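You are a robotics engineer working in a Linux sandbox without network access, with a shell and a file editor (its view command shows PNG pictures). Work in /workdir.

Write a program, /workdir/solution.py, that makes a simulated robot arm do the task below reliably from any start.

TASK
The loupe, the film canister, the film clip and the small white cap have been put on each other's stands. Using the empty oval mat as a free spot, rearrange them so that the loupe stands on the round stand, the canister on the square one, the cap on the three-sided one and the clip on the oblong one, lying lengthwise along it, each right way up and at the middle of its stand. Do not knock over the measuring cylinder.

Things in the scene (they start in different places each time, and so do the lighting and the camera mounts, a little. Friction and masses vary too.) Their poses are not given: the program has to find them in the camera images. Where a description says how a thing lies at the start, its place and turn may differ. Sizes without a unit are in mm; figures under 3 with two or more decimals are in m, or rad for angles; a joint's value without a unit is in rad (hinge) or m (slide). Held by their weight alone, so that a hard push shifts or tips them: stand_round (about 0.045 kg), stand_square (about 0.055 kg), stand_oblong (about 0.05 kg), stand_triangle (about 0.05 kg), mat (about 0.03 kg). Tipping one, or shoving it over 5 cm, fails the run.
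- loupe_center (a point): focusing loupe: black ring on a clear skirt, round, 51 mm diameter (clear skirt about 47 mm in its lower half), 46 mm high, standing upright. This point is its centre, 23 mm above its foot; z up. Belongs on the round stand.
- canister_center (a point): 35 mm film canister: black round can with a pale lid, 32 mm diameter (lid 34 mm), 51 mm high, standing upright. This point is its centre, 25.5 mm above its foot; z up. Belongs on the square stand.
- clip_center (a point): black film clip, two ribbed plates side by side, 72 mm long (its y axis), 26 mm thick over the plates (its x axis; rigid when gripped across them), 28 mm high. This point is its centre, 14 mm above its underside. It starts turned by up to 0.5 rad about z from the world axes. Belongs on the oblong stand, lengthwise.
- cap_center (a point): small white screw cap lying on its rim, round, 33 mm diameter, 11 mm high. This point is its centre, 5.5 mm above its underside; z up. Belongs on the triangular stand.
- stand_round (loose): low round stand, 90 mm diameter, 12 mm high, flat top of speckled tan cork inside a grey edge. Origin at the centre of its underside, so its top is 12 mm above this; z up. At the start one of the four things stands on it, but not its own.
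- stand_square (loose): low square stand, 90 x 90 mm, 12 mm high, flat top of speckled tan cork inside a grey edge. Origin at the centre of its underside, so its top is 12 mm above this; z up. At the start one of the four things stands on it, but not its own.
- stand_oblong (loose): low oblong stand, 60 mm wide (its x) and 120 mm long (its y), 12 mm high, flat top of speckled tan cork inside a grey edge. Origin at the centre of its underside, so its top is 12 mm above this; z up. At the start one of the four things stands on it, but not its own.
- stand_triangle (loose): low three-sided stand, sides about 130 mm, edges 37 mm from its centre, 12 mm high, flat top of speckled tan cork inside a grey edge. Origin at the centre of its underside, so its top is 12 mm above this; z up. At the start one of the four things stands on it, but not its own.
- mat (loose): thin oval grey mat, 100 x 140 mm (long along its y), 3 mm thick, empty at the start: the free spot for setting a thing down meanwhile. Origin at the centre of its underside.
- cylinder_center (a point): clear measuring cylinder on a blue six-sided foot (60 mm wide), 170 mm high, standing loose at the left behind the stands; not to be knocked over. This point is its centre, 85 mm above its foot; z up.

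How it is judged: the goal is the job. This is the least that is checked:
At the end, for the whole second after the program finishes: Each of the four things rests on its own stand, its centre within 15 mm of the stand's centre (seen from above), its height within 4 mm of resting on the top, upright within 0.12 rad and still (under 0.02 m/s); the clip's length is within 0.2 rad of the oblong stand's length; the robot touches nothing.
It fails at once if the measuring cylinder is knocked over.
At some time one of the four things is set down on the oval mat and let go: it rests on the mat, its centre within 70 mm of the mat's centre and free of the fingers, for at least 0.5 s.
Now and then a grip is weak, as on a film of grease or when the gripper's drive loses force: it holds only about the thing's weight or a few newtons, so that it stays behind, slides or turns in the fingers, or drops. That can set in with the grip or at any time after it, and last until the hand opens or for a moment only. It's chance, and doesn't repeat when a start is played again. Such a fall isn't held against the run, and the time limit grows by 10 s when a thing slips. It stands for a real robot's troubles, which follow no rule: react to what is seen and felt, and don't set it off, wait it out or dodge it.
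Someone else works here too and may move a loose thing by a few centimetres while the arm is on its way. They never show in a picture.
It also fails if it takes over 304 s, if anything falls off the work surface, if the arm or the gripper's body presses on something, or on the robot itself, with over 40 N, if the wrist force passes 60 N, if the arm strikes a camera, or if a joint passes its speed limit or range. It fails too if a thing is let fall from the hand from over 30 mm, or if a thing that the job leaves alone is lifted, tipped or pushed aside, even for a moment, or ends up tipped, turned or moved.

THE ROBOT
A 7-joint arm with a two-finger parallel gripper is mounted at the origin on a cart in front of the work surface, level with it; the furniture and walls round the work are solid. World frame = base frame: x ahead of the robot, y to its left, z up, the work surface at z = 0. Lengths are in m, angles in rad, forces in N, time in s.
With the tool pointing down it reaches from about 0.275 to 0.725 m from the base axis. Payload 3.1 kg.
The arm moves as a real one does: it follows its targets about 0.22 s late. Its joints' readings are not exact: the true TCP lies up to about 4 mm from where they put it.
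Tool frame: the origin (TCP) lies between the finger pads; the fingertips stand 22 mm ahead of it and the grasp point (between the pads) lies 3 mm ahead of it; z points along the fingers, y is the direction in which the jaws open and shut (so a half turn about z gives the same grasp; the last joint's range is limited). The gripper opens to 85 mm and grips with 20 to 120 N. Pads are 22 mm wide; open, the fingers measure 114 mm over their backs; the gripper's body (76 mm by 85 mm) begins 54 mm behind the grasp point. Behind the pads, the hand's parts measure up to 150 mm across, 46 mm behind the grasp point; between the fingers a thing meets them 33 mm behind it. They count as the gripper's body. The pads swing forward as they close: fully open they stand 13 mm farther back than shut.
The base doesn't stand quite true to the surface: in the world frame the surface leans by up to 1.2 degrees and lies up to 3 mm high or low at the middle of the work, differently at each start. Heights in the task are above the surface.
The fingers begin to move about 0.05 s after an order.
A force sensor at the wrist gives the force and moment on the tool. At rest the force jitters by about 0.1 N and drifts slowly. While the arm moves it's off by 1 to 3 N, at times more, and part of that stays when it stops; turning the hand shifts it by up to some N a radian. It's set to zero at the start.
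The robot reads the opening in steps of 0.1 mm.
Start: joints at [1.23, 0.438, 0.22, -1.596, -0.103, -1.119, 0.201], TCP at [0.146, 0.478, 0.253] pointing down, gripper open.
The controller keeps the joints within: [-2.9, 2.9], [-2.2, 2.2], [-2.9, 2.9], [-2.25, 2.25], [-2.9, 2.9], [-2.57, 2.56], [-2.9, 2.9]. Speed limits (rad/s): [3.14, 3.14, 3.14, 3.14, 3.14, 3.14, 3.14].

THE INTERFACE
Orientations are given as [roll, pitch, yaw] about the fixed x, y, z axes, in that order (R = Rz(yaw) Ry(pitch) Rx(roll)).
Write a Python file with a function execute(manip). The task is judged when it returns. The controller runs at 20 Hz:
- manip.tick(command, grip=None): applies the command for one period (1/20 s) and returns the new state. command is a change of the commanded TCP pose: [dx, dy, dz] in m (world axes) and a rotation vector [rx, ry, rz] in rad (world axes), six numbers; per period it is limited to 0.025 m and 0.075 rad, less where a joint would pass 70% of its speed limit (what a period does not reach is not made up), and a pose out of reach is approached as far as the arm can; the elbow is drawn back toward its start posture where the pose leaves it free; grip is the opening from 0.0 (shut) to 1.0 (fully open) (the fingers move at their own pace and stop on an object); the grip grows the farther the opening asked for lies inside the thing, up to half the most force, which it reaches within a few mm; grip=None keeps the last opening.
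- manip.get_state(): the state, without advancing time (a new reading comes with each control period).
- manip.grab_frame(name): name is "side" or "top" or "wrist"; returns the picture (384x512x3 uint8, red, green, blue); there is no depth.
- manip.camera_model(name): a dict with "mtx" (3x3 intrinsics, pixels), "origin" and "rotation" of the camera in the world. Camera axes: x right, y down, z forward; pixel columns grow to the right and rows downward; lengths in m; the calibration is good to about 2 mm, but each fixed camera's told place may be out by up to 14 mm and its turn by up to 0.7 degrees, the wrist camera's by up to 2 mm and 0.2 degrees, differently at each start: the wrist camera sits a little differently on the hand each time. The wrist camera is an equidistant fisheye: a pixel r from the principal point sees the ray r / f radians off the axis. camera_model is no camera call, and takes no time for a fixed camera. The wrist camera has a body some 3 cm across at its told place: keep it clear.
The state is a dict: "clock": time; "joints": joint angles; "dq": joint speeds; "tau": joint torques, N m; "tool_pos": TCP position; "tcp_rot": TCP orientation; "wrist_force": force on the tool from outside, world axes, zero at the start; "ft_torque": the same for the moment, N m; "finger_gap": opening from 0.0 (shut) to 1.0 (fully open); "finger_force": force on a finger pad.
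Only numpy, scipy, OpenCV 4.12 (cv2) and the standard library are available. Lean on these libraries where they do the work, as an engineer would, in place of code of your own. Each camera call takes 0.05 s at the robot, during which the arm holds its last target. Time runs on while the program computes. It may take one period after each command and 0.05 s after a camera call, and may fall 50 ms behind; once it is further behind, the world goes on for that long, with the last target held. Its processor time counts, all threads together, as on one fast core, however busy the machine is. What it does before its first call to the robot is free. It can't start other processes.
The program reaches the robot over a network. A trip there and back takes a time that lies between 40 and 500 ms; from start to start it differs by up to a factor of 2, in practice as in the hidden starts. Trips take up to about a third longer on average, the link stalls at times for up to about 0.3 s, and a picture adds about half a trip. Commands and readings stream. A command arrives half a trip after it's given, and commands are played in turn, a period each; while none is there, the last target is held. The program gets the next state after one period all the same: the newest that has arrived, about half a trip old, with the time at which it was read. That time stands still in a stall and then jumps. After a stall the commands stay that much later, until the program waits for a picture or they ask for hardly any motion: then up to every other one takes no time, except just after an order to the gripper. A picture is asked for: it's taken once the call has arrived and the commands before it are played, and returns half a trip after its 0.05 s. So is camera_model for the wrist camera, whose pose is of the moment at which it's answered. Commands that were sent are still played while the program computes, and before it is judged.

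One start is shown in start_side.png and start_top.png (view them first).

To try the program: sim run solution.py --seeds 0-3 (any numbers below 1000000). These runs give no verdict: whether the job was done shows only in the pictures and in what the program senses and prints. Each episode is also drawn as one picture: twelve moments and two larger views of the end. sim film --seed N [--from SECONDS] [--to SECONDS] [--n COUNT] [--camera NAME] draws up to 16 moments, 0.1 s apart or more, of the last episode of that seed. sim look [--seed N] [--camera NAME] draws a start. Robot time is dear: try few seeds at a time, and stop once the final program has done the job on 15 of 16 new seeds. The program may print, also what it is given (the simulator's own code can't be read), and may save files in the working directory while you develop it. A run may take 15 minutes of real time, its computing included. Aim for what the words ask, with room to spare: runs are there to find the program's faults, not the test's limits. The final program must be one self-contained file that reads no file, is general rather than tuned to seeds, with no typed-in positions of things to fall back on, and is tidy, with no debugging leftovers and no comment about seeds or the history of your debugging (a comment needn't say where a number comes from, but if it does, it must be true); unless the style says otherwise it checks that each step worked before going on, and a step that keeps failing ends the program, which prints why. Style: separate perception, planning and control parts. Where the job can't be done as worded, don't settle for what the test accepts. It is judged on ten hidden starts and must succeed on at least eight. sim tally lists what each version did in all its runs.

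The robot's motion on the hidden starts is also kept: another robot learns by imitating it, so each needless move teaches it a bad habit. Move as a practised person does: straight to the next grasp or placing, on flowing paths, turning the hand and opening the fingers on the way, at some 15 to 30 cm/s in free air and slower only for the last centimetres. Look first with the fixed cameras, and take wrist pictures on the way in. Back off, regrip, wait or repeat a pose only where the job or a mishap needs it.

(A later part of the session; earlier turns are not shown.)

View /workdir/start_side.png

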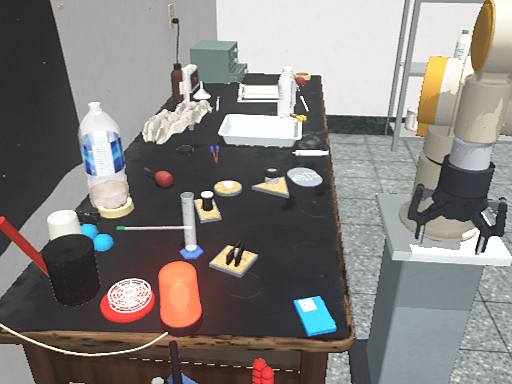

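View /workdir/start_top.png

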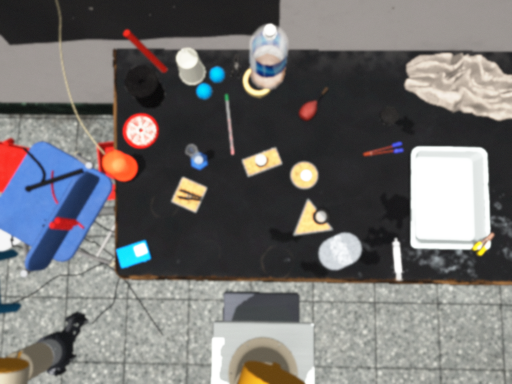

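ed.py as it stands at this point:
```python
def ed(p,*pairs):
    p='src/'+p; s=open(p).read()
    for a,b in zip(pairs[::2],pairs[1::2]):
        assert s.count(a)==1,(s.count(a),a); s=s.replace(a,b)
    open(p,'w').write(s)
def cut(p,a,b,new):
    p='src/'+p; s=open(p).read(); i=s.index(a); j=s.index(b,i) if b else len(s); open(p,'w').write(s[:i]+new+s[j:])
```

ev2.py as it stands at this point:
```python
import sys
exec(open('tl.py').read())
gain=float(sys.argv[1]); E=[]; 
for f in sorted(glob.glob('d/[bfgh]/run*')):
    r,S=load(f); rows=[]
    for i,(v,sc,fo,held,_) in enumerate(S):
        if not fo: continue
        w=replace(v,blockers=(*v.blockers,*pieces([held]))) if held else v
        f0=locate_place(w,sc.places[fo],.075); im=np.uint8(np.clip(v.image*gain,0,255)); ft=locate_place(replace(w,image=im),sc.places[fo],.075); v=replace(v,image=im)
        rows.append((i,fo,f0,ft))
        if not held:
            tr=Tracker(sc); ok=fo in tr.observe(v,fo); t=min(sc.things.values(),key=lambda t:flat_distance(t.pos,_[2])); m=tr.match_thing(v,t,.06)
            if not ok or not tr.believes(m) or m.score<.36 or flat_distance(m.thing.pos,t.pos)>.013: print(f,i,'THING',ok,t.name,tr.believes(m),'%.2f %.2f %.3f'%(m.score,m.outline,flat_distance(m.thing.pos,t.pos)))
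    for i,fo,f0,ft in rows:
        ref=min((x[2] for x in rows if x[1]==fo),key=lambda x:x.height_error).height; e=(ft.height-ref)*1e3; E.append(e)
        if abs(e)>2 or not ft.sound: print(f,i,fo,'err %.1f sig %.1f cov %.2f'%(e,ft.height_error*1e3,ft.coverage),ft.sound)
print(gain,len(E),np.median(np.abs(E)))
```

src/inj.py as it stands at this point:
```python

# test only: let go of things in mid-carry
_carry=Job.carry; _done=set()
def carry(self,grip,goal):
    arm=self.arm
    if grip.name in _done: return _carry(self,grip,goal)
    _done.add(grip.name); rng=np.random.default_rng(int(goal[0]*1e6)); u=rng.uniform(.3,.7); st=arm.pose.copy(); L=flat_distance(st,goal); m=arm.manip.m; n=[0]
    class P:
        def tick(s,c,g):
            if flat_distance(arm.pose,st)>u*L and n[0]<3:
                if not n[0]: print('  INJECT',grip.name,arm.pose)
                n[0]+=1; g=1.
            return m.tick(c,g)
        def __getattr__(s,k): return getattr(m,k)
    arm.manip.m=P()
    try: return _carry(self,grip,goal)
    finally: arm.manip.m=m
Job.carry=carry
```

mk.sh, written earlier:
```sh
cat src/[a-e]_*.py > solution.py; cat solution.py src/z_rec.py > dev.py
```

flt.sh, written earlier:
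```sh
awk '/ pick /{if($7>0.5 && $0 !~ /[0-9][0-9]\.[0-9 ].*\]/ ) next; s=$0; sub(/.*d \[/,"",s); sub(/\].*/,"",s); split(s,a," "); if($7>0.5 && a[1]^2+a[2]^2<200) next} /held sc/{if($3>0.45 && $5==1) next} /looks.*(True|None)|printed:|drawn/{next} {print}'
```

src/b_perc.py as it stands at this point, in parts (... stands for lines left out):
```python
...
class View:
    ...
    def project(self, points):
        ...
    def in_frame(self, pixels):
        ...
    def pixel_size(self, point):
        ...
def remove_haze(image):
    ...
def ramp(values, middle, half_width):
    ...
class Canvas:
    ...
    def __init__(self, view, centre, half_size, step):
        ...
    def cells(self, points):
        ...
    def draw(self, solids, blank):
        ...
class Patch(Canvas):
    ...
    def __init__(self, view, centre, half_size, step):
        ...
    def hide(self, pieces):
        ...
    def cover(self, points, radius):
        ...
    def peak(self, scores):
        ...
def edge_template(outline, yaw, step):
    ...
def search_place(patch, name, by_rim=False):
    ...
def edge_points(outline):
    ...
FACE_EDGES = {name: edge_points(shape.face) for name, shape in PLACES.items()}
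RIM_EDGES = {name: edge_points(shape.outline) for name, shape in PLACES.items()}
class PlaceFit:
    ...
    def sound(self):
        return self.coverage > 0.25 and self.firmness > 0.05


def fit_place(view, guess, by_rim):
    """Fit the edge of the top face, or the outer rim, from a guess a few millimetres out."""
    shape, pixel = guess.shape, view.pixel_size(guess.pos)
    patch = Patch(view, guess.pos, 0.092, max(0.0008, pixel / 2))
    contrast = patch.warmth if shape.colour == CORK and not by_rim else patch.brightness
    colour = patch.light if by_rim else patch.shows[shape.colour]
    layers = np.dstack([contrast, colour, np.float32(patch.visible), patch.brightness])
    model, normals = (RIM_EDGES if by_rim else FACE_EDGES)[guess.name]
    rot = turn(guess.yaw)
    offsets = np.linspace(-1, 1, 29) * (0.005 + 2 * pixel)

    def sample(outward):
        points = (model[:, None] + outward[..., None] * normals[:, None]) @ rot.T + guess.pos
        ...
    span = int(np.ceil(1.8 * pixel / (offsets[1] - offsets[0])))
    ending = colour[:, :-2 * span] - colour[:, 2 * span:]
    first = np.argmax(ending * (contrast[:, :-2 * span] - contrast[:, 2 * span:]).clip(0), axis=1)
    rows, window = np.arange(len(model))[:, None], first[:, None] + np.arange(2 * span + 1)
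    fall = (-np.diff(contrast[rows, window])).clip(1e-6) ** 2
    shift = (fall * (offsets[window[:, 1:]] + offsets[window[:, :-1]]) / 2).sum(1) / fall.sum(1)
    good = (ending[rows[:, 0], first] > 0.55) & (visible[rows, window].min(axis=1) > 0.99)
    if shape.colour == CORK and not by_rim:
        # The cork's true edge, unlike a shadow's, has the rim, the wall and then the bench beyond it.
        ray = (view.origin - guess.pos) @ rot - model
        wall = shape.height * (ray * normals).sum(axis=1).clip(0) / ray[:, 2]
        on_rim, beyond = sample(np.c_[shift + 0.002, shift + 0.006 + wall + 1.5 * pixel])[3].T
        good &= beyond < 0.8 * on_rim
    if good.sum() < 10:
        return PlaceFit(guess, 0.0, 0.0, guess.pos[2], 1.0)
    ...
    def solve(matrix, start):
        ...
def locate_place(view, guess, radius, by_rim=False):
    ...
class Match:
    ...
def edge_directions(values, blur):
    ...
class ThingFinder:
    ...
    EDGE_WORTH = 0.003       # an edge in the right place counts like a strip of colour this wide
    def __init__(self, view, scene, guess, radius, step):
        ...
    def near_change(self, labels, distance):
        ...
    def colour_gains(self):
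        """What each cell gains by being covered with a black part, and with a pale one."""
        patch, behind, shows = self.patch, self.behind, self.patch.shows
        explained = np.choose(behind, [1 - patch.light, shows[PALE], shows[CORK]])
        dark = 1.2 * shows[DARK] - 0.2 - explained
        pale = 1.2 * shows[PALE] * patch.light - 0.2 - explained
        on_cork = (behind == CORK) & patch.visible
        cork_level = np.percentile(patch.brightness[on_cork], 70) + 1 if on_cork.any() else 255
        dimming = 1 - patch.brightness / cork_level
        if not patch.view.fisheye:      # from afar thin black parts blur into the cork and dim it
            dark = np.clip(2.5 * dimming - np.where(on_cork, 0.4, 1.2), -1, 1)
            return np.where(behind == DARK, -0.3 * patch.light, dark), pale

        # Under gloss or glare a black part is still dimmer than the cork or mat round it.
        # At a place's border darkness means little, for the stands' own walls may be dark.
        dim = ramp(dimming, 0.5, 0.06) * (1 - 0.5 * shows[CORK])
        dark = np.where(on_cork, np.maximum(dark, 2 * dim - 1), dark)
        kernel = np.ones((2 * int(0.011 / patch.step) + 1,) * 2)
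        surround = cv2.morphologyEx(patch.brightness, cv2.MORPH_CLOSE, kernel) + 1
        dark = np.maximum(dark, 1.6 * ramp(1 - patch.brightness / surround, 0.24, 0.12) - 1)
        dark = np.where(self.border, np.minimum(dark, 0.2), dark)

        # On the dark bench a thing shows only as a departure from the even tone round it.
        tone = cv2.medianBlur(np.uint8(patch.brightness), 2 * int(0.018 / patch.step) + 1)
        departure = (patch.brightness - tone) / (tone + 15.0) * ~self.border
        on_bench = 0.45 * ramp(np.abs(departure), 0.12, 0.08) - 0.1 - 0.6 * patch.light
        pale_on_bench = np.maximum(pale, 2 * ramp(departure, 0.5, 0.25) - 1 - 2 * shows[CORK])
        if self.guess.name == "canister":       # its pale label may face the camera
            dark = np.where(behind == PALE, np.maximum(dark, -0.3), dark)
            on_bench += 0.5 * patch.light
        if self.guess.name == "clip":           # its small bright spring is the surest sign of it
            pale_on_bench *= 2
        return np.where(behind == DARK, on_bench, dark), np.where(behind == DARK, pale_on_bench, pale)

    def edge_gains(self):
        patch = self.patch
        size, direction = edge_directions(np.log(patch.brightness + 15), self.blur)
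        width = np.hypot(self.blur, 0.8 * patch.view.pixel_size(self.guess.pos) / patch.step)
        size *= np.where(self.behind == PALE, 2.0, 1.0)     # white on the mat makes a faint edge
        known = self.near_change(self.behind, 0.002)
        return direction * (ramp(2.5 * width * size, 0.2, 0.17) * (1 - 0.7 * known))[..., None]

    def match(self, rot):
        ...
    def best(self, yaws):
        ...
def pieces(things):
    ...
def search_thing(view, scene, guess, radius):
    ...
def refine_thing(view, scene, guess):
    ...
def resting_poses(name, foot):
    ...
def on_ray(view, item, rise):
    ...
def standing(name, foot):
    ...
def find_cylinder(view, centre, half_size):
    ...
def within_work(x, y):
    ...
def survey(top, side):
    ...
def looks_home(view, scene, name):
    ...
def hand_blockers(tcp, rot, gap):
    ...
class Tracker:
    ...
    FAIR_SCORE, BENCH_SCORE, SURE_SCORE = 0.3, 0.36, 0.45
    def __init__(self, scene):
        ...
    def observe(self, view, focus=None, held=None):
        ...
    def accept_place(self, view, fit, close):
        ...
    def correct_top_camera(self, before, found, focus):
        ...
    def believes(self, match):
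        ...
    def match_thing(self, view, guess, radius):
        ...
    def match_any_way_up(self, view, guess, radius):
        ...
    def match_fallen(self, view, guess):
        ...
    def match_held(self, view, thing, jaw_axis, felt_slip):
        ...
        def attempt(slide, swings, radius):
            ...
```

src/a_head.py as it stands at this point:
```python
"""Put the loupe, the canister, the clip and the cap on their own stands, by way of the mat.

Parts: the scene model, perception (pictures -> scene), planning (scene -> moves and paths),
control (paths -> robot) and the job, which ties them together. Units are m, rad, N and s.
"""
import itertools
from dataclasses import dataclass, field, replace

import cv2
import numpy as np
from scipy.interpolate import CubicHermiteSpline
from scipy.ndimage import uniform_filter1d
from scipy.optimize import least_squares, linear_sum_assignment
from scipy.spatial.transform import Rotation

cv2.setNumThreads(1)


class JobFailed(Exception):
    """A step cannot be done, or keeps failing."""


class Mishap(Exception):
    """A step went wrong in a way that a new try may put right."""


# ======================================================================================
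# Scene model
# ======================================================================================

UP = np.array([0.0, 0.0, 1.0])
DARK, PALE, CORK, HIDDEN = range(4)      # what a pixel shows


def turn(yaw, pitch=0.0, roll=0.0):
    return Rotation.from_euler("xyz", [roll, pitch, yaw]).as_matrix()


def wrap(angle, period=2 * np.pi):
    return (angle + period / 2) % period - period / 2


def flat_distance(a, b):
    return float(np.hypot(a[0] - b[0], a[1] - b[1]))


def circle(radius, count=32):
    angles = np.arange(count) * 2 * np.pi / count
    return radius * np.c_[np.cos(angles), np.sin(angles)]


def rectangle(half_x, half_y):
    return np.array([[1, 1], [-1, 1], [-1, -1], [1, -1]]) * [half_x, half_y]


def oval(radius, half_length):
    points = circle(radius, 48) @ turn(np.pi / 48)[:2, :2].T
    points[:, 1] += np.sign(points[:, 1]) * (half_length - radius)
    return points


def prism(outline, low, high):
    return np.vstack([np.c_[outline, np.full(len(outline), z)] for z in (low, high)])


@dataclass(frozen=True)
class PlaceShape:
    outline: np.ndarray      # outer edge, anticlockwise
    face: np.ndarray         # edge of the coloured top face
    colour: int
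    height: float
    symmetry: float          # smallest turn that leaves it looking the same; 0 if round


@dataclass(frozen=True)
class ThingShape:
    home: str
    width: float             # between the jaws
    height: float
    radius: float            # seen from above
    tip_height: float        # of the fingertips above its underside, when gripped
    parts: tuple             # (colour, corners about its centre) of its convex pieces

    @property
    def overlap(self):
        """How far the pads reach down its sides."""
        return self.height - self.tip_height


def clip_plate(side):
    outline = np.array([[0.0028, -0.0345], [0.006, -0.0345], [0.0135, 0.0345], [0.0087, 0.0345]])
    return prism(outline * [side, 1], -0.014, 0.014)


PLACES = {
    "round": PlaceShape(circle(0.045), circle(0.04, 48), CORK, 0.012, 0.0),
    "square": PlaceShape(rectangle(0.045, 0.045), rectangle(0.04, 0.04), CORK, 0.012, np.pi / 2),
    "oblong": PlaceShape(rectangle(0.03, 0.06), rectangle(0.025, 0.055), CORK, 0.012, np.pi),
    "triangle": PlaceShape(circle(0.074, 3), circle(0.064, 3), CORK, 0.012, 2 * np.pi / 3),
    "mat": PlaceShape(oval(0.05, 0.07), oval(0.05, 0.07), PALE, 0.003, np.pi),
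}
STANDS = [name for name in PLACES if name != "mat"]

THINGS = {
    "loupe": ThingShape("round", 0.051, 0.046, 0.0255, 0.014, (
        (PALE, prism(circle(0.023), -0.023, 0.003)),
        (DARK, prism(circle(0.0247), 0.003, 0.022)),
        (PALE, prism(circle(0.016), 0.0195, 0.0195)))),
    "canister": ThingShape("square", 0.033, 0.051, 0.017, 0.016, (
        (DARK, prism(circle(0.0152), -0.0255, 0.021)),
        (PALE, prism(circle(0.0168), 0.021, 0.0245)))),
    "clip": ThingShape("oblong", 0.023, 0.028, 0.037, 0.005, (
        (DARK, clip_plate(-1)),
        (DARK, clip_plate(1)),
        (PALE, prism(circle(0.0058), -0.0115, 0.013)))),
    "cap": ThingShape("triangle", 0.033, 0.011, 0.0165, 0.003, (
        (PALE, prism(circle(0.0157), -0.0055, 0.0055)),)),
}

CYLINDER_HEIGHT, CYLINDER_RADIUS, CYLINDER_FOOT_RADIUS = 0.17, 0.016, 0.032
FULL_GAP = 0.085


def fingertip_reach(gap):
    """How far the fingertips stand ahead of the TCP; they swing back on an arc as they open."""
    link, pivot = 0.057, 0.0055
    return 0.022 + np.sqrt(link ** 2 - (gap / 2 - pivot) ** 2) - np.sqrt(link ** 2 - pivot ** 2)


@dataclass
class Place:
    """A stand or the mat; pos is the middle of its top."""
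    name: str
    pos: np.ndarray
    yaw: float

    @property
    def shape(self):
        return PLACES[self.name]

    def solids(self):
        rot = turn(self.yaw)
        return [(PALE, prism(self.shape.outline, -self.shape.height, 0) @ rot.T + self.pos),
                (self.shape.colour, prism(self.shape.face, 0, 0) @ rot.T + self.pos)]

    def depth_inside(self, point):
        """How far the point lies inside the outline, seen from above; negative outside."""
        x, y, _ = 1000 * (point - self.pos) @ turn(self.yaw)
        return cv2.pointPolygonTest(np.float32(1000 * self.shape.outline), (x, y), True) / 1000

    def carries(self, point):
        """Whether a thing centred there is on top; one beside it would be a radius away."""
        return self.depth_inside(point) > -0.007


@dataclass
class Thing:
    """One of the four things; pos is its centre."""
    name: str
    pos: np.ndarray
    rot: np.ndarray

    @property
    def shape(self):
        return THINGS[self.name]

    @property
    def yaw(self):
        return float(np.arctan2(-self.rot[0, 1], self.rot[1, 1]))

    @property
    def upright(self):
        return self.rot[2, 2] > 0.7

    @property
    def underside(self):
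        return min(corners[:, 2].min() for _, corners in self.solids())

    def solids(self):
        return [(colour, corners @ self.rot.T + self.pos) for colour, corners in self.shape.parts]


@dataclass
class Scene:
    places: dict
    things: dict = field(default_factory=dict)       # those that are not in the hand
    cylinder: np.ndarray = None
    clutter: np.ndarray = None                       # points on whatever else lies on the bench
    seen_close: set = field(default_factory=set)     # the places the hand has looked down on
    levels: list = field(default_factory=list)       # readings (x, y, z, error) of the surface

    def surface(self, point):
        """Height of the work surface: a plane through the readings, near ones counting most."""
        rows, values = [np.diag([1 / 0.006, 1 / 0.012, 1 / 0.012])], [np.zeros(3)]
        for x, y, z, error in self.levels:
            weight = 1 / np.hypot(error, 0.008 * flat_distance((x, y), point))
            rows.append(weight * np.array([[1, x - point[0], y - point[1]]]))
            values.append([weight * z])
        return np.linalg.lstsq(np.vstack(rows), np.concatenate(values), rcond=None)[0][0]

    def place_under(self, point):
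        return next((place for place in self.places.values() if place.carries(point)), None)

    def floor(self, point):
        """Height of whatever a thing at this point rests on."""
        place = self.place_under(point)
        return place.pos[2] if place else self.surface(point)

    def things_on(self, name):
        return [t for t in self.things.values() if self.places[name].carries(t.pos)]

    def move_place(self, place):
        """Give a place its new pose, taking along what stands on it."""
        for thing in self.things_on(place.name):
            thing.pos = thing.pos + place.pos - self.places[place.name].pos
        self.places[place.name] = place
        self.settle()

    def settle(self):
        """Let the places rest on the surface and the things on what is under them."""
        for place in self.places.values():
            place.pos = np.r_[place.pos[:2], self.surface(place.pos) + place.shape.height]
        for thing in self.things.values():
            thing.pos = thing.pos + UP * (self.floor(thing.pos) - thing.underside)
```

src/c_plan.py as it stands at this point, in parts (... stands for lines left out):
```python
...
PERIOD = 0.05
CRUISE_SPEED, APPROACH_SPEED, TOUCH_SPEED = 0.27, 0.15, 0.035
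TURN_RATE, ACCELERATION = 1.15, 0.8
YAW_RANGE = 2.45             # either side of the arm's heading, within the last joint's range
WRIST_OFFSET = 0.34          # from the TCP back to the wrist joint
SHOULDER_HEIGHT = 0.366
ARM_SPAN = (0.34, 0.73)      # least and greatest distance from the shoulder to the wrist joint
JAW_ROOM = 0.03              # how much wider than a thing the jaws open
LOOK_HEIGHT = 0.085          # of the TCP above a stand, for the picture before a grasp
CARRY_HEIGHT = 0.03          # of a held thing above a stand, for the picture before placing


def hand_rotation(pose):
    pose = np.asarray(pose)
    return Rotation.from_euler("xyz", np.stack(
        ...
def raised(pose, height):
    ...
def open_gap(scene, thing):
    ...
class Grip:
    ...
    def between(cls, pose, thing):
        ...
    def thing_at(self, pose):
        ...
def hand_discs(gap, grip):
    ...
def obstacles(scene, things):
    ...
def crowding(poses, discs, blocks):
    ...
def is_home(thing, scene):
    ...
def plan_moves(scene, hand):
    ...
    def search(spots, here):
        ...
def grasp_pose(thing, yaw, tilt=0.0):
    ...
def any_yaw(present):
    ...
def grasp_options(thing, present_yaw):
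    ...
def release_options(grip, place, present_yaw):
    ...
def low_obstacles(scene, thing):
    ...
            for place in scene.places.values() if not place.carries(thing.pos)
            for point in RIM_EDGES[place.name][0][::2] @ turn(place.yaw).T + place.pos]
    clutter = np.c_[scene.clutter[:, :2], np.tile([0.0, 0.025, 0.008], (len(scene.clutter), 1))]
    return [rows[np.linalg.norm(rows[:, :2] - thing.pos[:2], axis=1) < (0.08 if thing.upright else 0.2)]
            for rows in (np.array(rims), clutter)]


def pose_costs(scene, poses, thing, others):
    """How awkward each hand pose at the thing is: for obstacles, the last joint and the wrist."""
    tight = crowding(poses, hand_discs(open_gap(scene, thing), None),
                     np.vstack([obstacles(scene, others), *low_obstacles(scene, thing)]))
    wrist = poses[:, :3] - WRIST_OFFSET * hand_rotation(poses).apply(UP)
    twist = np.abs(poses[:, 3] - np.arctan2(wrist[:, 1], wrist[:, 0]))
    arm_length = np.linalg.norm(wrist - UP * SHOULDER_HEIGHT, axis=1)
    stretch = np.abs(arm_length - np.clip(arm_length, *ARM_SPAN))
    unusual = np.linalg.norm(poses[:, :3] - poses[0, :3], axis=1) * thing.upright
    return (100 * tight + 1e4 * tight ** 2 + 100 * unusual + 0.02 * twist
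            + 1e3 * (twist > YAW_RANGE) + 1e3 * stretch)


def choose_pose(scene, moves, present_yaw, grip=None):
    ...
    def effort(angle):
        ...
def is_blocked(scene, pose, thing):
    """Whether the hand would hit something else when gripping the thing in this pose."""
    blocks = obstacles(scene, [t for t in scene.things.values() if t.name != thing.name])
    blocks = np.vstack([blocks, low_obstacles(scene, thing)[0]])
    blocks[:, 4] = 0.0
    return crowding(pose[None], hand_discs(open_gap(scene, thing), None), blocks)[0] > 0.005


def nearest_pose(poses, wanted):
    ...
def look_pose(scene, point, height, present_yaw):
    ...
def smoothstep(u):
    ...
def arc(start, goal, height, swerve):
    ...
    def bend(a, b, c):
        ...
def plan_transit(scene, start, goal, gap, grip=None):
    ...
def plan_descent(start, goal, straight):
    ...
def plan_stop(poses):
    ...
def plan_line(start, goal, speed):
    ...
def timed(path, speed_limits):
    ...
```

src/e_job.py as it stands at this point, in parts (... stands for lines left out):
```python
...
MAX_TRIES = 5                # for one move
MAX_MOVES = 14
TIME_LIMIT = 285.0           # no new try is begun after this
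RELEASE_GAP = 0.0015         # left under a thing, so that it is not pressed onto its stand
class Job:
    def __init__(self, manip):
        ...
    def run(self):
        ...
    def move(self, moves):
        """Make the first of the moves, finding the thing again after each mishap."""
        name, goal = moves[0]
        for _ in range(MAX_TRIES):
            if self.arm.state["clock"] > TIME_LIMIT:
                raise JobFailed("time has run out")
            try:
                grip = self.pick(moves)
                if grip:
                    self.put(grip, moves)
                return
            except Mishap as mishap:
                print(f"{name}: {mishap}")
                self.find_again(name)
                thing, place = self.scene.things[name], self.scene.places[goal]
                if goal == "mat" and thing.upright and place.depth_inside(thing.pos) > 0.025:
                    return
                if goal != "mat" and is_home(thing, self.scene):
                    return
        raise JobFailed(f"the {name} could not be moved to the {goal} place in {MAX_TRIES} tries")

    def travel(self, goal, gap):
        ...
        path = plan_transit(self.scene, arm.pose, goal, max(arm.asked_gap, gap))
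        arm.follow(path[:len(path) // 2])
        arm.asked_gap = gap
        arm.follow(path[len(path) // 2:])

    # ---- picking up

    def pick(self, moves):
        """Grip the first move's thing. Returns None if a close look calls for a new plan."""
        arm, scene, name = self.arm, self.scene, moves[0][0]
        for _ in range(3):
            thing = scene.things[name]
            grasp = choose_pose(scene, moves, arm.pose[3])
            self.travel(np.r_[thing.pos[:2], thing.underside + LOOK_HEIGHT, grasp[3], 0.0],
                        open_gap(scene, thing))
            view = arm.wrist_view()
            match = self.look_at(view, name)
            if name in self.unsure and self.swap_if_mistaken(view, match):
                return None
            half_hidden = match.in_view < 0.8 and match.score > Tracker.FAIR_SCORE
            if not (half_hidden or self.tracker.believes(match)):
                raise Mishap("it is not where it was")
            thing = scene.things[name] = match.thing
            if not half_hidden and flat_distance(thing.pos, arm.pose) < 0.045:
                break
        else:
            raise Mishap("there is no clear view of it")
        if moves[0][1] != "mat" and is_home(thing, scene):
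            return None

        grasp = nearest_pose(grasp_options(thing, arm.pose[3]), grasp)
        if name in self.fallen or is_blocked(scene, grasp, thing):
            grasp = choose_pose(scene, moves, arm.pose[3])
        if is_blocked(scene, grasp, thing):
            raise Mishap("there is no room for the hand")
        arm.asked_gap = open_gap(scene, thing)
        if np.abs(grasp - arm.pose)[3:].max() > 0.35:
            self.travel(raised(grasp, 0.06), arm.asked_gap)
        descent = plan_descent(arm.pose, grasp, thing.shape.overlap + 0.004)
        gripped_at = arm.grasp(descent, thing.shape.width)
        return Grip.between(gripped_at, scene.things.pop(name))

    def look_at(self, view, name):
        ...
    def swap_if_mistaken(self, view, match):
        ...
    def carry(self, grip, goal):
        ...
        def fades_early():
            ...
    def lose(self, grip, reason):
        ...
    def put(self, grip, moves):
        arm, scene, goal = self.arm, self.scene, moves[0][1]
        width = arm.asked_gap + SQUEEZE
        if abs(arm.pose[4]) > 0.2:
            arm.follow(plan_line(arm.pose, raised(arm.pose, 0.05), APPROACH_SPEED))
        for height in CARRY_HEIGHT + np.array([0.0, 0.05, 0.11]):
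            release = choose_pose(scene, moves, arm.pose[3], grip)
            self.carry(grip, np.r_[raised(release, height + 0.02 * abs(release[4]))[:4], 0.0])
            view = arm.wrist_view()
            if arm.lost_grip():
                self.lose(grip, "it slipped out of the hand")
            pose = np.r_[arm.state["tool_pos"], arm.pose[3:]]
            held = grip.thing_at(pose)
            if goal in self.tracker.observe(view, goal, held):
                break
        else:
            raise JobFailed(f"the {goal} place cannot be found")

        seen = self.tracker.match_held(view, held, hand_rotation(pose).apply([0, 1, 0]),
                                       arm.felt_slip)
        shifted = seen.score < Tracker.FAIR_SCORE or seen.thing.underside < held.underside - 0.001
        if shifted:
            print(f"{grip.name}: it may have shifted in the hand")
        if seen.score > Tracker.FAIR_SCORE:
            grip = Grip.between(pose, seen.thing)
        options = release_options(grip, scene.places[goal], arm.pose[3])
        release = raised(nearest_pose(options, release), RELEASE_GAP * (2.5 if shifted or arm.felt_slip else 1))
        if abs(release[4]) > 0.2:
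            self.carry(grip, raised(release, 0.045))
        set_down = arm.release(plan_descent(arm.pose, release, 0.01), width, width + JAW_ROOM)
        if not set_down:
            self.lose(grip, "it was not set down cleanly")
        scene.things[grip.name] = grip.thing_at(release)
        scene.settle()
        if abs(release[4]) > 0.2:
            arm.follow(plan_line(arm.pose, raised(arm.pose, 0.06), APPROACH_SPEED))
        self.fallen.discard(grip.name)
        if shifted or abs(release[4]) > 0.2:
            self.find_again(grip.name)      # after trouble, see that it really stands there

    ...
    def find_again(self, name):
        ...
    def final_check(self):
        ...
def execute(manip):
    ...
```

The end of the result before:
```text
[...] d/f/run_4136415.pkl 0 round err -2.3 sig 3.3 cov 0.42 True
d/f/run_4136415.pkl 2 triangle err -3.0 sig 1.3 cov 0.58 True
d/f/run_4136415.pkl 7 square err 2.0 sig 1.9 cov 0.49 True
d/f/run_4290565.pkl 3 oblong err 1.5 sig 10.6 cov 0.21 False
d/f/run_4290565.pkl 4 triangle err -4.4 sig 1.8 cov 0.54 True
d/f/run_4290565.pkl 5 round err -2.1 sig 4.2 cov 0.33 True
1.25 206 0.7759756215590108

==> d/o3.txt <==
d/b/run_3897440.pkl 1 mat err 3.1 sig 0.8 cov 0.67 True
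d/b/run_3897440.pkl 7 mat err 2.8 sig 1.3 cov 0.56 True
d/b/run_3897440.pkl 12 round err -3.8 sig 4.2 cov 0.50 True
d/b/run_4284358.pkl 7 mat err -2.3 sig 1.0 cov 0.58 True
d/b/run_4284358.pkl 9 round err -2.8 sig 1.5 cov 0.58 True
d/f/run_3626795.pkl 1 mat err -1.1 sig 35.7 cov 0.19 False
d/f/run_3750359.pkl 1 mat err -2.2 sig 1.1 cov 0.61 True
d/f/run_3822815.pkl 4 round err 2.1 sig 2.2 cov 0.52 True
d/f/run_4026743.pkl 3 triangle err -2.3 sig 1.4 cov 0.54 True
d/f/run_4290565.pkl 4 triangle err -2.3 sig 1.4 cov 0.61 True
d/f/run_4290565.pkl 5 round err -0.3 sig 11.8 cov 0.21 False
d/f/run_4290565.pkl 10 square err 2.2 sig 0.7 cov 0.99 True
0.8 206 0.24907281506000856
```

```bash
cd /workdir; python3 - <<'E'
from ed import *
ed('b_perc.py','''        # Under gloss or glare''','''        pale = np.maximum(pale, 1.2 * ramp(patch.rgb[..., 2], 225, 10) - 1)     # too bright to tell

        # Under gloss or glare''','''        size, direction = edge_directions(np.log(patch.brightness + 15), self.blur)
''','''        tones = patch.rgb[..., 2] if self.guess.name == "cap" else patch.brightness
        size, direction = edge_directions(np.log(tones + 15), self.blur)
''','''    contrast = patch.warmth if shape.colour == CORK and not by_rim else patch.brightness
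    colour = patch.light if by_rim else patch.shows[shape.colour]
''','''    by_cork = shape.colour == CORK and not by_rim
    if by_cork:
        contrast, colour = patch.warmth, patch.shows[CORK]
    else:
        contrast, colour = patch.brightness, 1.25 * np.log(patch.brightness.clip(50, 200))
''','    if shape.colour == CORK and not by_rim:\n','    if by_cork:\n')
cut('a_head.py','    def surface(','    def place_under','''    def fit_surface(self, point):
        """Height of the work surface and its error: a plane through the readings, near ones first."""
        rows, values = [np.diag([1 / 0.006, 1 / 0.012, 1 / 0.012])], [np.zeros(3)]
        for x, y, z, error in self.levels:
            weight = 1 / np.hypot(error, 0.008 * flat_distance((x, y), point))
            rows.append(weight * np.array([[1, x - point[0], y - point[1]]]))
            values.append([weight * z])
        shares = np.linalg.pinv(np.vstack(rows))[0]
        return shares @ np.concatenate(values), np.linalg.norm(shares)

    def surface(self, point):
        return self.fit_surface(point)[0]

    def height_doubt(self, point):
        """Extra room to leave where the surface has been measured poorly."""
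        return np.clip(self.fit_surface(point)[1] - 0.001, 0, 0.003)

''')
ed('c_plan.py','''    wrist = poses[:, :3] - WRIST_OFFSET * hand_rotation(poses).apply(UP)
    twist = np.abs(poses[:, 3] - np.arctan2(wrist[:, 1], wrist[:, 0]))
    arm_length = np.linalg.norm(wrist - UP * SHOULDER_HEIGHT, axis=1)
    stretch = np.abs(arm_length - np.clip(arm_length, *ARM_SPAN))
''','''    twist, stretch = arm_strain(poses)
''','''def pose_costs''','''def arm_strain(poses):
    """For each pose, how far the hand is turned from the arm's heading, and how far out of reach."""
    wrist = poses[:, :3] - WRIST_OFFSET * hand_rotation(poses).apply(UP)
    span = np.linalg.norm(wrist - UP * SHOULDER_HEIGHT, axis=1)
    return (np.abs(poses[:, 3] - np.arctan2(wrist[:, 1], wrist[:, 0])),
            np.abs(span - np.clip(span, *ARM_SPAN)))


def pose_costs''','''would hit something else when gripping the thing in this pose."""
''','''cannot reach this pose at the thing, or would hit something else there."""
    if arm_strain(pose[None])[1][0] > 0.025:
        return True
''')
ed('e_job.py','for _ in range(MAX_TRIES):','for attempt in range(MAX_TRIES):','''                grip = self.pick(moves)
''','''                grip = self.pick(moves, LOOK_HEIGHTS[attempt % 2])
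''','def pick(self, moves):','def pick(self, moves, look_height):','thing.underside + LOOK_HEIGHT,','thing.underside + look_height,',
'''        descent = plan_descent(arm.pose, grasp,''','''        grasp = raised(grasp, min(scene.height_doubt(grasp), thing.shape.overlap / 5))
        descent = plan_descent(arm.pose, grasp,''','''        release = raised(nearest_pose(options, release), RELEASE_GAP * (2.5 if shifted or arm.felt_slip else 1))
''','''        room = RELEASE_GAP * (2.5 if shifted or arm.felt_slip else 1) + scene.height_doubt(release)
        release = raised(nearest_pose(options, release), room)
''')
ed('c_plan.py','LOOK_HEIGHT = 0.085          # of the TCP above a stand, for the picture before a grasp','LOOK_HEIGHTS = (0.085, 0.13)  # of the TCP over a stand, for the picture before a grasp or a retry')
E
cat > src/mv.py <<'E'

# test only: the belief is put 4 cm out before each approach
_rng=np.random.default_rng(1)
def _d(): a=_rng.uniform(0,6.28); return .04*np.array([np.cos(a),np.sin(a),0])
_pk,_pt=Job.pick,Job.put
def pk(self,moves,h):
    sc=self.scene; t=sc.things[moves[0][0]]; p=sc.place_under(t.pos)
    if p and _rng.random()<.5: sc.move_place(replace(p,pos=p.pos+_d(),yaw=p.yaw+.3))
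    else: t.pos=t.pos+_d()*.8; t.rot=turn(.4)@t.rot
    return _pk(self,moves,h)
def pt(self,g,moves):
    p=self.scene.places[moves[0][1]]; self.scene.move_place(replace(p,pos=p.pos+_d(),yaw=p.yaw+.3)); return _pt(self,g,moves)
Job.pick,Job.put=pk,pt
E
echo 'cat dev.py src/mv.py > mv.py' >> mk.sh; sh mk.sh; OMP_NUM_THREADS=1 python3 ev2.py 1; sim run mv.py --seeds 19-21 | grep -v MOVED; sim run inj.py --seeds 11-13 | sh flt.sh
```

```text
d/b/run_3897440.pkl 1 mat err 3.1 sig 0.8 cov 0.67 True
d/b/run_3897440.pkl 7 mat err 2.9 sig 1.3 cov 0.56 True
d/b/run_4284358.pkl 1 mat err -2.1 sig 0.9 cov 0.62 True
d/b/run_4284358.pkl 7 mat err -2.5 sig 1.0 cov 0.58 True
d/b/run_4284358.pkl 9 round err -2.7 sig 1.5 cov 0.58 True
d/f/run_3626795.pkl 1 mat err -1.4 sig 36.2 cov 0.19 False
d/f/run_3750359.pkl 1 mat err -2.3 sig 1.1 cov 0.61 True
d/f/run_3921651.pkl 12 round err -2.3 sig 1.9 cov 0.54 True
d/f/run_4026743.pkl 3 triangle err -2.2 sig 1.4 cov 0.54 True
d/f/run_4290565.pkl 4 triangle err -2.2 sig 1.4 cov 0.61 True
d/f/run_4290565.pkl 10 square err 2.2 sig 0.7 cov 1.00 True
1.0 206 0.09633273774596607
seed 19: ran (73.37 s, 2.59 s of it while the program computed)
  peaks (forces smoothed over 0.04 s; joint_speed as a share of its limit): {'wrist_N': 15.77, 'joint_speed': 0.3}
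  printed:
    d/run_3822815.pkl
    6.5 pick canister yaw 1.27 sc 0.68 vis 0.66 up 1 d [-44.3  -7.2   0.6] lv 0.6
    8.6 pick canister yaw 1.27 sc 0.80 vis 1.00 up 1 d [-0.9  0.6  0. ] lv 0.7
         held sc 0.48 up 1.00 d [-1.  0.  0.] lv -0.3
    18.3 pick clip yaw 1.63 sc 0.64 vis 0.91 up 1 d [ 15.8 -30.3  -3.2] lv -3.5
         held sc 0.57 up 1.00 d [-2.  2.  0.] lv -0.5
    30.4 pick loupe yaw 1.51 sc 0.78 vis 0.95 up 1 d [ 24.1 -17.2  -3.8] lv -5.8
         held sc 0.58 up 1.00 d [-1.  0.  0.] lv -2.6
    41.3 pick cap yaw 1.51 sc 0.95 vis 1.00 up 1 d [-0.9 42.2 -1.8] lv -1.3
    cap: it slipped out of the hand
         FALLEN (np.float64(0.91), np.True_, array([0.34  , 0.286 , 0.0163])) [0.3474 0.2831 0.0163]
    49.6 pick cap yaw 1.51 sc 0.96 vis 1.00 up 1 d [-8.8 35.8  0.4] lv -0.3
         held sc 0.88 up 1.00 d [-1.  0.  0.] lv -3.9
    60.7 pick canister yaw 1.51 sc 0.68 vis 0.99 up 1 d [-28.9 -31.2  -0.2] lv -1.2
         held sc 0.72 up 1.00 d [-1.  0.  0.] lv 0.6
         looks loupe top True
         looks cap top True
    final {'clip': 3.4, 'loupe': 0.0, 'cap': 0.0, 'canister': 0.0} clip 0.00
    Done: each thing is on its own stand.
seed 20: ran (62.18 s, 2.49 s of it while the program computed)
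  peaks (forces smoothed over 0.04 s; joint_speed as a share of its limit): {'wrist_N': 18.69, 'joint_speed': 0.25}
  printed:
    d/run_4026743.pkl
    5.5 pick loupe yaw 1.10 sc 0.64 vis 1.00 up 1 d [-26.4  22.6   2.1] lv 2.2
         held sc 0.69 up 1.00 d [1. 0. 0.] lv 2.7
    15.3 pick cap yaw 0.40 sc 0.88 vis 1.00 up 1 d [ 14.5 -30.4  -2.4] lv -0.7
         held sc 0.80 up 1.00 d [-1. -1.  0.] lv 0.6
    23.9 pick loupe yaw 0.40 sc 0.94 vis 1.00 up 1 d [ 24.9 -21.1   2.6] lv 3.9
         held sc 0.58 up 1.00 d [2. 0. 0.] lv -1.9
    33.9 pick clip yaw 1.17 sc 0.73 vis 1.00 up 1 d [ 2.  38.  -0.1] lv 2.2
         held sc 0.59 up 1.00 d [1. 3. 0.] lv 3.5
    42.5 pick canister yaw 1.13 sc 0.87 vis 1.00 up 1 d [-6.5 43.3 -0.1] lv 3.4
         held sc 0.80 up 1.00 d [1. 0. 0.] lv 1.9
    51.2 pick clip yaw 1.13 sc 0.76 vis 1.00 up 1 d [-27.8 -31.2   0.3] lv 5.2
         held sc 0.60 up 1.00 d [0. 1. 0.] lv 0.0
         looks canister top True
         looks cap top True
         looks loupe top True
    final {'cap': 1.1, 'loupe': 0.0, 'canister': 1.8, 'clip': 0.0} clip 0.01
    Done: each thing is on its own stand.
seed 21: ran (67.14 s, 1.95 s of it while the program computed)
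  peaks (forces smoothed over 0.04 s; joint_speed as a share of its limit): {'wrist_N': 14.72, 'joint_speed': 0.26}
  printed:
    d/run_4369558.pkl
    6.2 pick loupe yaw 1.10 sc 0.70 vis 0.93 up 1 d [-44.1  -5.4   3.2] lv 3.2
    8.4 pick loupe yaw 1.10 sc 0.63 vis 1.00 up 1 d [-1.7  0.6 -0.3] lv 2.5
         held sc 0.79 up 1.00 d [1. 1. 0.] lv 1.1
    18.2 pick cap yaw 0.75 sc 0.86 vis 0.97 up 1 d [ 12.9 -28.5  -4.5] lv -2.4
         held sc 0.84 up 1.00 d [0. 0. 0.] lv 2.6
    28.4 pick canister yaw 0.75 sc 0.82 vis 0.87 up 1 d [ 31.6 -20.   -1.2] lv 0.3
         held sc 0.77 up 1.00 d [0. 0. 0.] lv -1.5
    39.3 pick clip yaw 0.79 sc 0.71 vis 1.00 up 1 d [ 7.3 43.4  4.9] lv 6.1
         held sc 0.48 up 1.00 d [0. 0. 0.] lv -1.3
    52.5 pick loupe yaw 1.71 sc 0.97 vis 1.00 up 1 d [-8.  38.  -0.5] lv 0.3
         NOFOCUS round
         held sc 0.64 up 1.00 d [ 1. -1.  0.] lv 4.1
         release ok 1 grip 23.7 N press 0.8
         looks clip top True
         looks canister top True
         looks cap top True
    final {'cap': 0.8, 'canister': 0.0, 'clip': 0.0, 'loupe': 0.0} clip -0.00
    Done: each thing is on its own stand.
seed 19 drawn, picture: /workdir/pics/film_42_19.png
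seed 20 drawn, picture: /workdir/pics/film_42_20.png
seed 21 drawn, picture: /workdir/pics/film_42_21.png
3 run
seed 11: ran (161.23 s, 30.35 s of it while the program computed)
  peaks (forces smoothed over 0.04 s; joint_speed as a share of its limit): {'wrist_N': 25.69, 'joint_speed': 0.68}
    d/run_3750458.pkl
    6.2 pick canister yaw 1.27 sc 0.75 vis 1.00 up 1 d [17.2 -2.  -3.5] lv -3.6
      INJECT canister [0.5313 0.0699 0.0743 1.2739 0.    ]
    canister: it slipped out of the hand
         FALLEN (np.float64(0.69), np.False_, array([0.5186, 0.0331, 0.0135])) [0.495  0.0838 0.0223]
         held sc 0.49 up 0.78 d [2. 2. 0.] lv -4.9
         release ok 1 grip 58.7 N press 4.8
         FALLEN (np.float64(0.78), np.True_, array([0.428 , 0.1507, 0.0241])) [0.4275 0.1529 0.0241]
      INJECT cap [ 0.58   -0.1082  0.099   1.349   0.    ]
    cap: it slipped out of the hand
         FALLEN (np.float64(0.97), np.True_, array([ 0.6148, -0.0861,  0.0029])) [ 0.5936 -0.0401  0.0026]
      INJECT loupe [0.4839 0.0384 0.0678 0.7383 0.    ]
    loupe: it slipped out of the hand
         FALLEN (np.float64(0.85), np.True_, array([0.4943, 0.0317, 0.0193])) [0.4693 0.0696 0.019 ]
      INJECT clip [ 0.4933 -0.0817  0.0728  1.4313  0.    ]
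    clip: it slipped out of the hand
         FALLEN None [ 0.5218 -0.0764  0.0232]
         FALLEN (np.float64(0.46), np.True_, array([ 0.7961, -0.012 ,  0.0114])) [ 0.5218 -0.0764  0.0232]
    91.7 pick clip yaw 0.14 sc 0.40 vis 1.00 up 1 d [ 4.  -1.2  0.1] lv -3.5
    93.8 pick clip yaw 0.40 sc 0.40 vis 1.00 up 1 d [ 6.   3.2 -0. ] lv -3.5
    clip: there is no room for the hand
         FALLEN None [ 0.8061 -0.01    0.0114]
         FALLEN None [ 0.8061 -0.01    0.0114]
         FALLEN None [ 0.8061 -0.01    0.0114]
         FALLEN None [ 0.8061 -0.01    0.0114]
         FALLEN (np.float64(0.34), np.True_, array([ 0.5196, -0.0818,  0.0232])) [ 0.8061 -0.01    0.0114]
    117.7 pick clip yaw 1.87 sc 0.21 vis 1.00 up 1 d [4.  4.8 0.1] lv -1.9
    clip: it is not where it was
         FALLEN None [ 0.5248 -0.0798  0.0233]
         FALLEN (np.float64(0.49), np.True_, array([ 0.7664, -0.0178,  0.0114])) [ 0.5248 -0.0798  0.0233]
    128.9 pick clip yaw 0.18 sc 0.39 vis 1.00 up 1 d [15.2 -0.   0.1] lv -1.9
    clip: there is no room for the hand
         FALLEN (np.float64(0.44), np.True_, array([ 0.8028, -0.0126,  0.0116])) [ 0.7816 -0.0178  0.0115]
    134.6 pick clip yaw 0.36 sc 0.41 vis 0.99 up 1 d [2. 0. 0.] lv -1.9
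    clip: there is no room for the hand
         FALLEN None [ 0.8048 -0.0126  0.0116]
         FALLEN None [ 0.8048 -0.0126  0.0116]
         FALLEN None [ 0.8048 -0.0126  0.0116]
         FALLEN None [ 0.8048 -0.0126  0.0116]
         FALLEN None [ 0.8048 -0.0126  0.0116]
         FALLEN None [ 0.8048 -0.0126  0.0116]
    Stopped: the clip cannot be found.
seed 12: ran (37.23 s, 9.84 s of it while the program computed)
  peaks (forces smoothed over 0.04 s; joint_speed as a share of its limit): {'wrist_N': 8.44, 'joint_speed': 0.29}
    d/run_3710750.pkl
      INJECT clip [0.4107 0.1188 0.11   1.4908 0.    ]
    clip: it slipped out of the hand
         FALLEN None [0.4236 0.0877 0.0125]
         FALLEN None [0.4236 0.0877 0.0125]
         FALLEN None [0.4236 0.0877 0.0125]
         FALLEN None [0.4236 0.0877 0.0125]
         FALLEN None [0.4236 0.0877 0.0125]
         FALLEN None [0.4236 0.0877 0.0125]
    Stopped: the clip cannot be found.
seed 13: ran (106.28 s, 5.37 s of it while the program computed)
  peaks (forces smoothed over 0.04 s; joint_speed as a share of its limit): {'wrist_N': 18.06, 'joint_speed': 0.36}
    d/run_4290565.pkl
    7.7 pick canister yaw -0.30 sc 0.90 vis 1.00 up 1 d [-20.8  -9.6  -4. ] lv -4.0
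      INJECT canister [ 0.5888  0.1436  0.0759 -0.5079  0.    ]
    canister: it slipped out of the hand
         FALLEN (np.float64(0.66), np.False_, array([0.6092, 0.0923, 0.0131])) [0.5572 0.1498 0.0219]
         held sc 0.35 up 0.61 d [-2.  3.  0.] lv 1.8
         FALLEN (np.float64(0.73), np.True_, array([0.4792, 0.2264, 0.0298])) [0.4801 0.2259 0.0298]
      INJECT clip [ 0.6587  0.0408  0.0738 -1.425  -0.    ]
    clip: it slipped out of the hand
         FALLEN (np.float64(0.57), np.True_, array([0.6666, 0.0615, 0.0104])) [0.6621 0.0727 0.0104]
      INJECT loupe [ 0.5879 -0.232   0.0762 -1.3199  0.    ]
    loupe: it slipped out of the hand
         FALLEN (np.float64(0.67), np.True_, array([ 0.6068, -0.2597,  0.0296])) [ 0.6214 -0.2688  0.0296]
      INJECT cap [ 0.489  -0.0704  0.0691 -1.3199 -0.    ]
    cap: it slipped out of the hand
         FALLEN (np.float64(0.97), np.True_, array([ 0.4821, -0.0689,  0.0036])) [ 0.5108 -0.0966  0.0138]
    final {'clip': 0.0, 'loupe': 0.0, 'cap': 0.0, 'canister': 0.0} clip 0.00
    Done: each thing is on its own stand.
3 run
```

```bash
cd /workdir; mkdir -p d/i; mv d/run_* d/i; python3 - <<'E'
exec(open('tl.py').read())
ims=[]
for f,i in (('f/run_3626795',1),('i/run_4369558',10)):
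    v,sc,fo,held,w=load('d/'+f+'.pkl')[1][i]; v=replace(v,blockers=(*v.blockers,*pieces([held]))); ft=locate_place(v,sc.places[fo],.075); print(ft); ims.append(cv2.resize(ov(v,[ft.place],1),(666,500)))
for f,I in (('i/run_3750458',(14,23)),('i/run_3710750',(1,2,3,4,5))):
    S=load('d/'+f+'.pkl')[1]
    ims+=[cv2.resize(np.uint8(255*(S[i][0].image/255)**.7),(666,500)) for i in I]
sheet(ims,3)
E
```

View /workdir/d/m.png

```text
PlaceFit(place=Place(name='mat', pos=array([ 0.5144, -0.3531,  0.0027]), yaw=np.float64(2.972224002896551)), coverage=np.float64(0.19444444444444445), firmness=np.float64(0.06590456968402743), height=np.float64(0.0020816368181168776), height_error=np.float64(0.03619122333574374))
PlaceFit(place=Place(name='round', pos=array([ 0.431 , -0.2954,  0.0178]), yaw=np.float64(0.3)), coverage=0.0, firmness=0.0, height=np.float64(0.01776399601160046), height_error=1.0)
```

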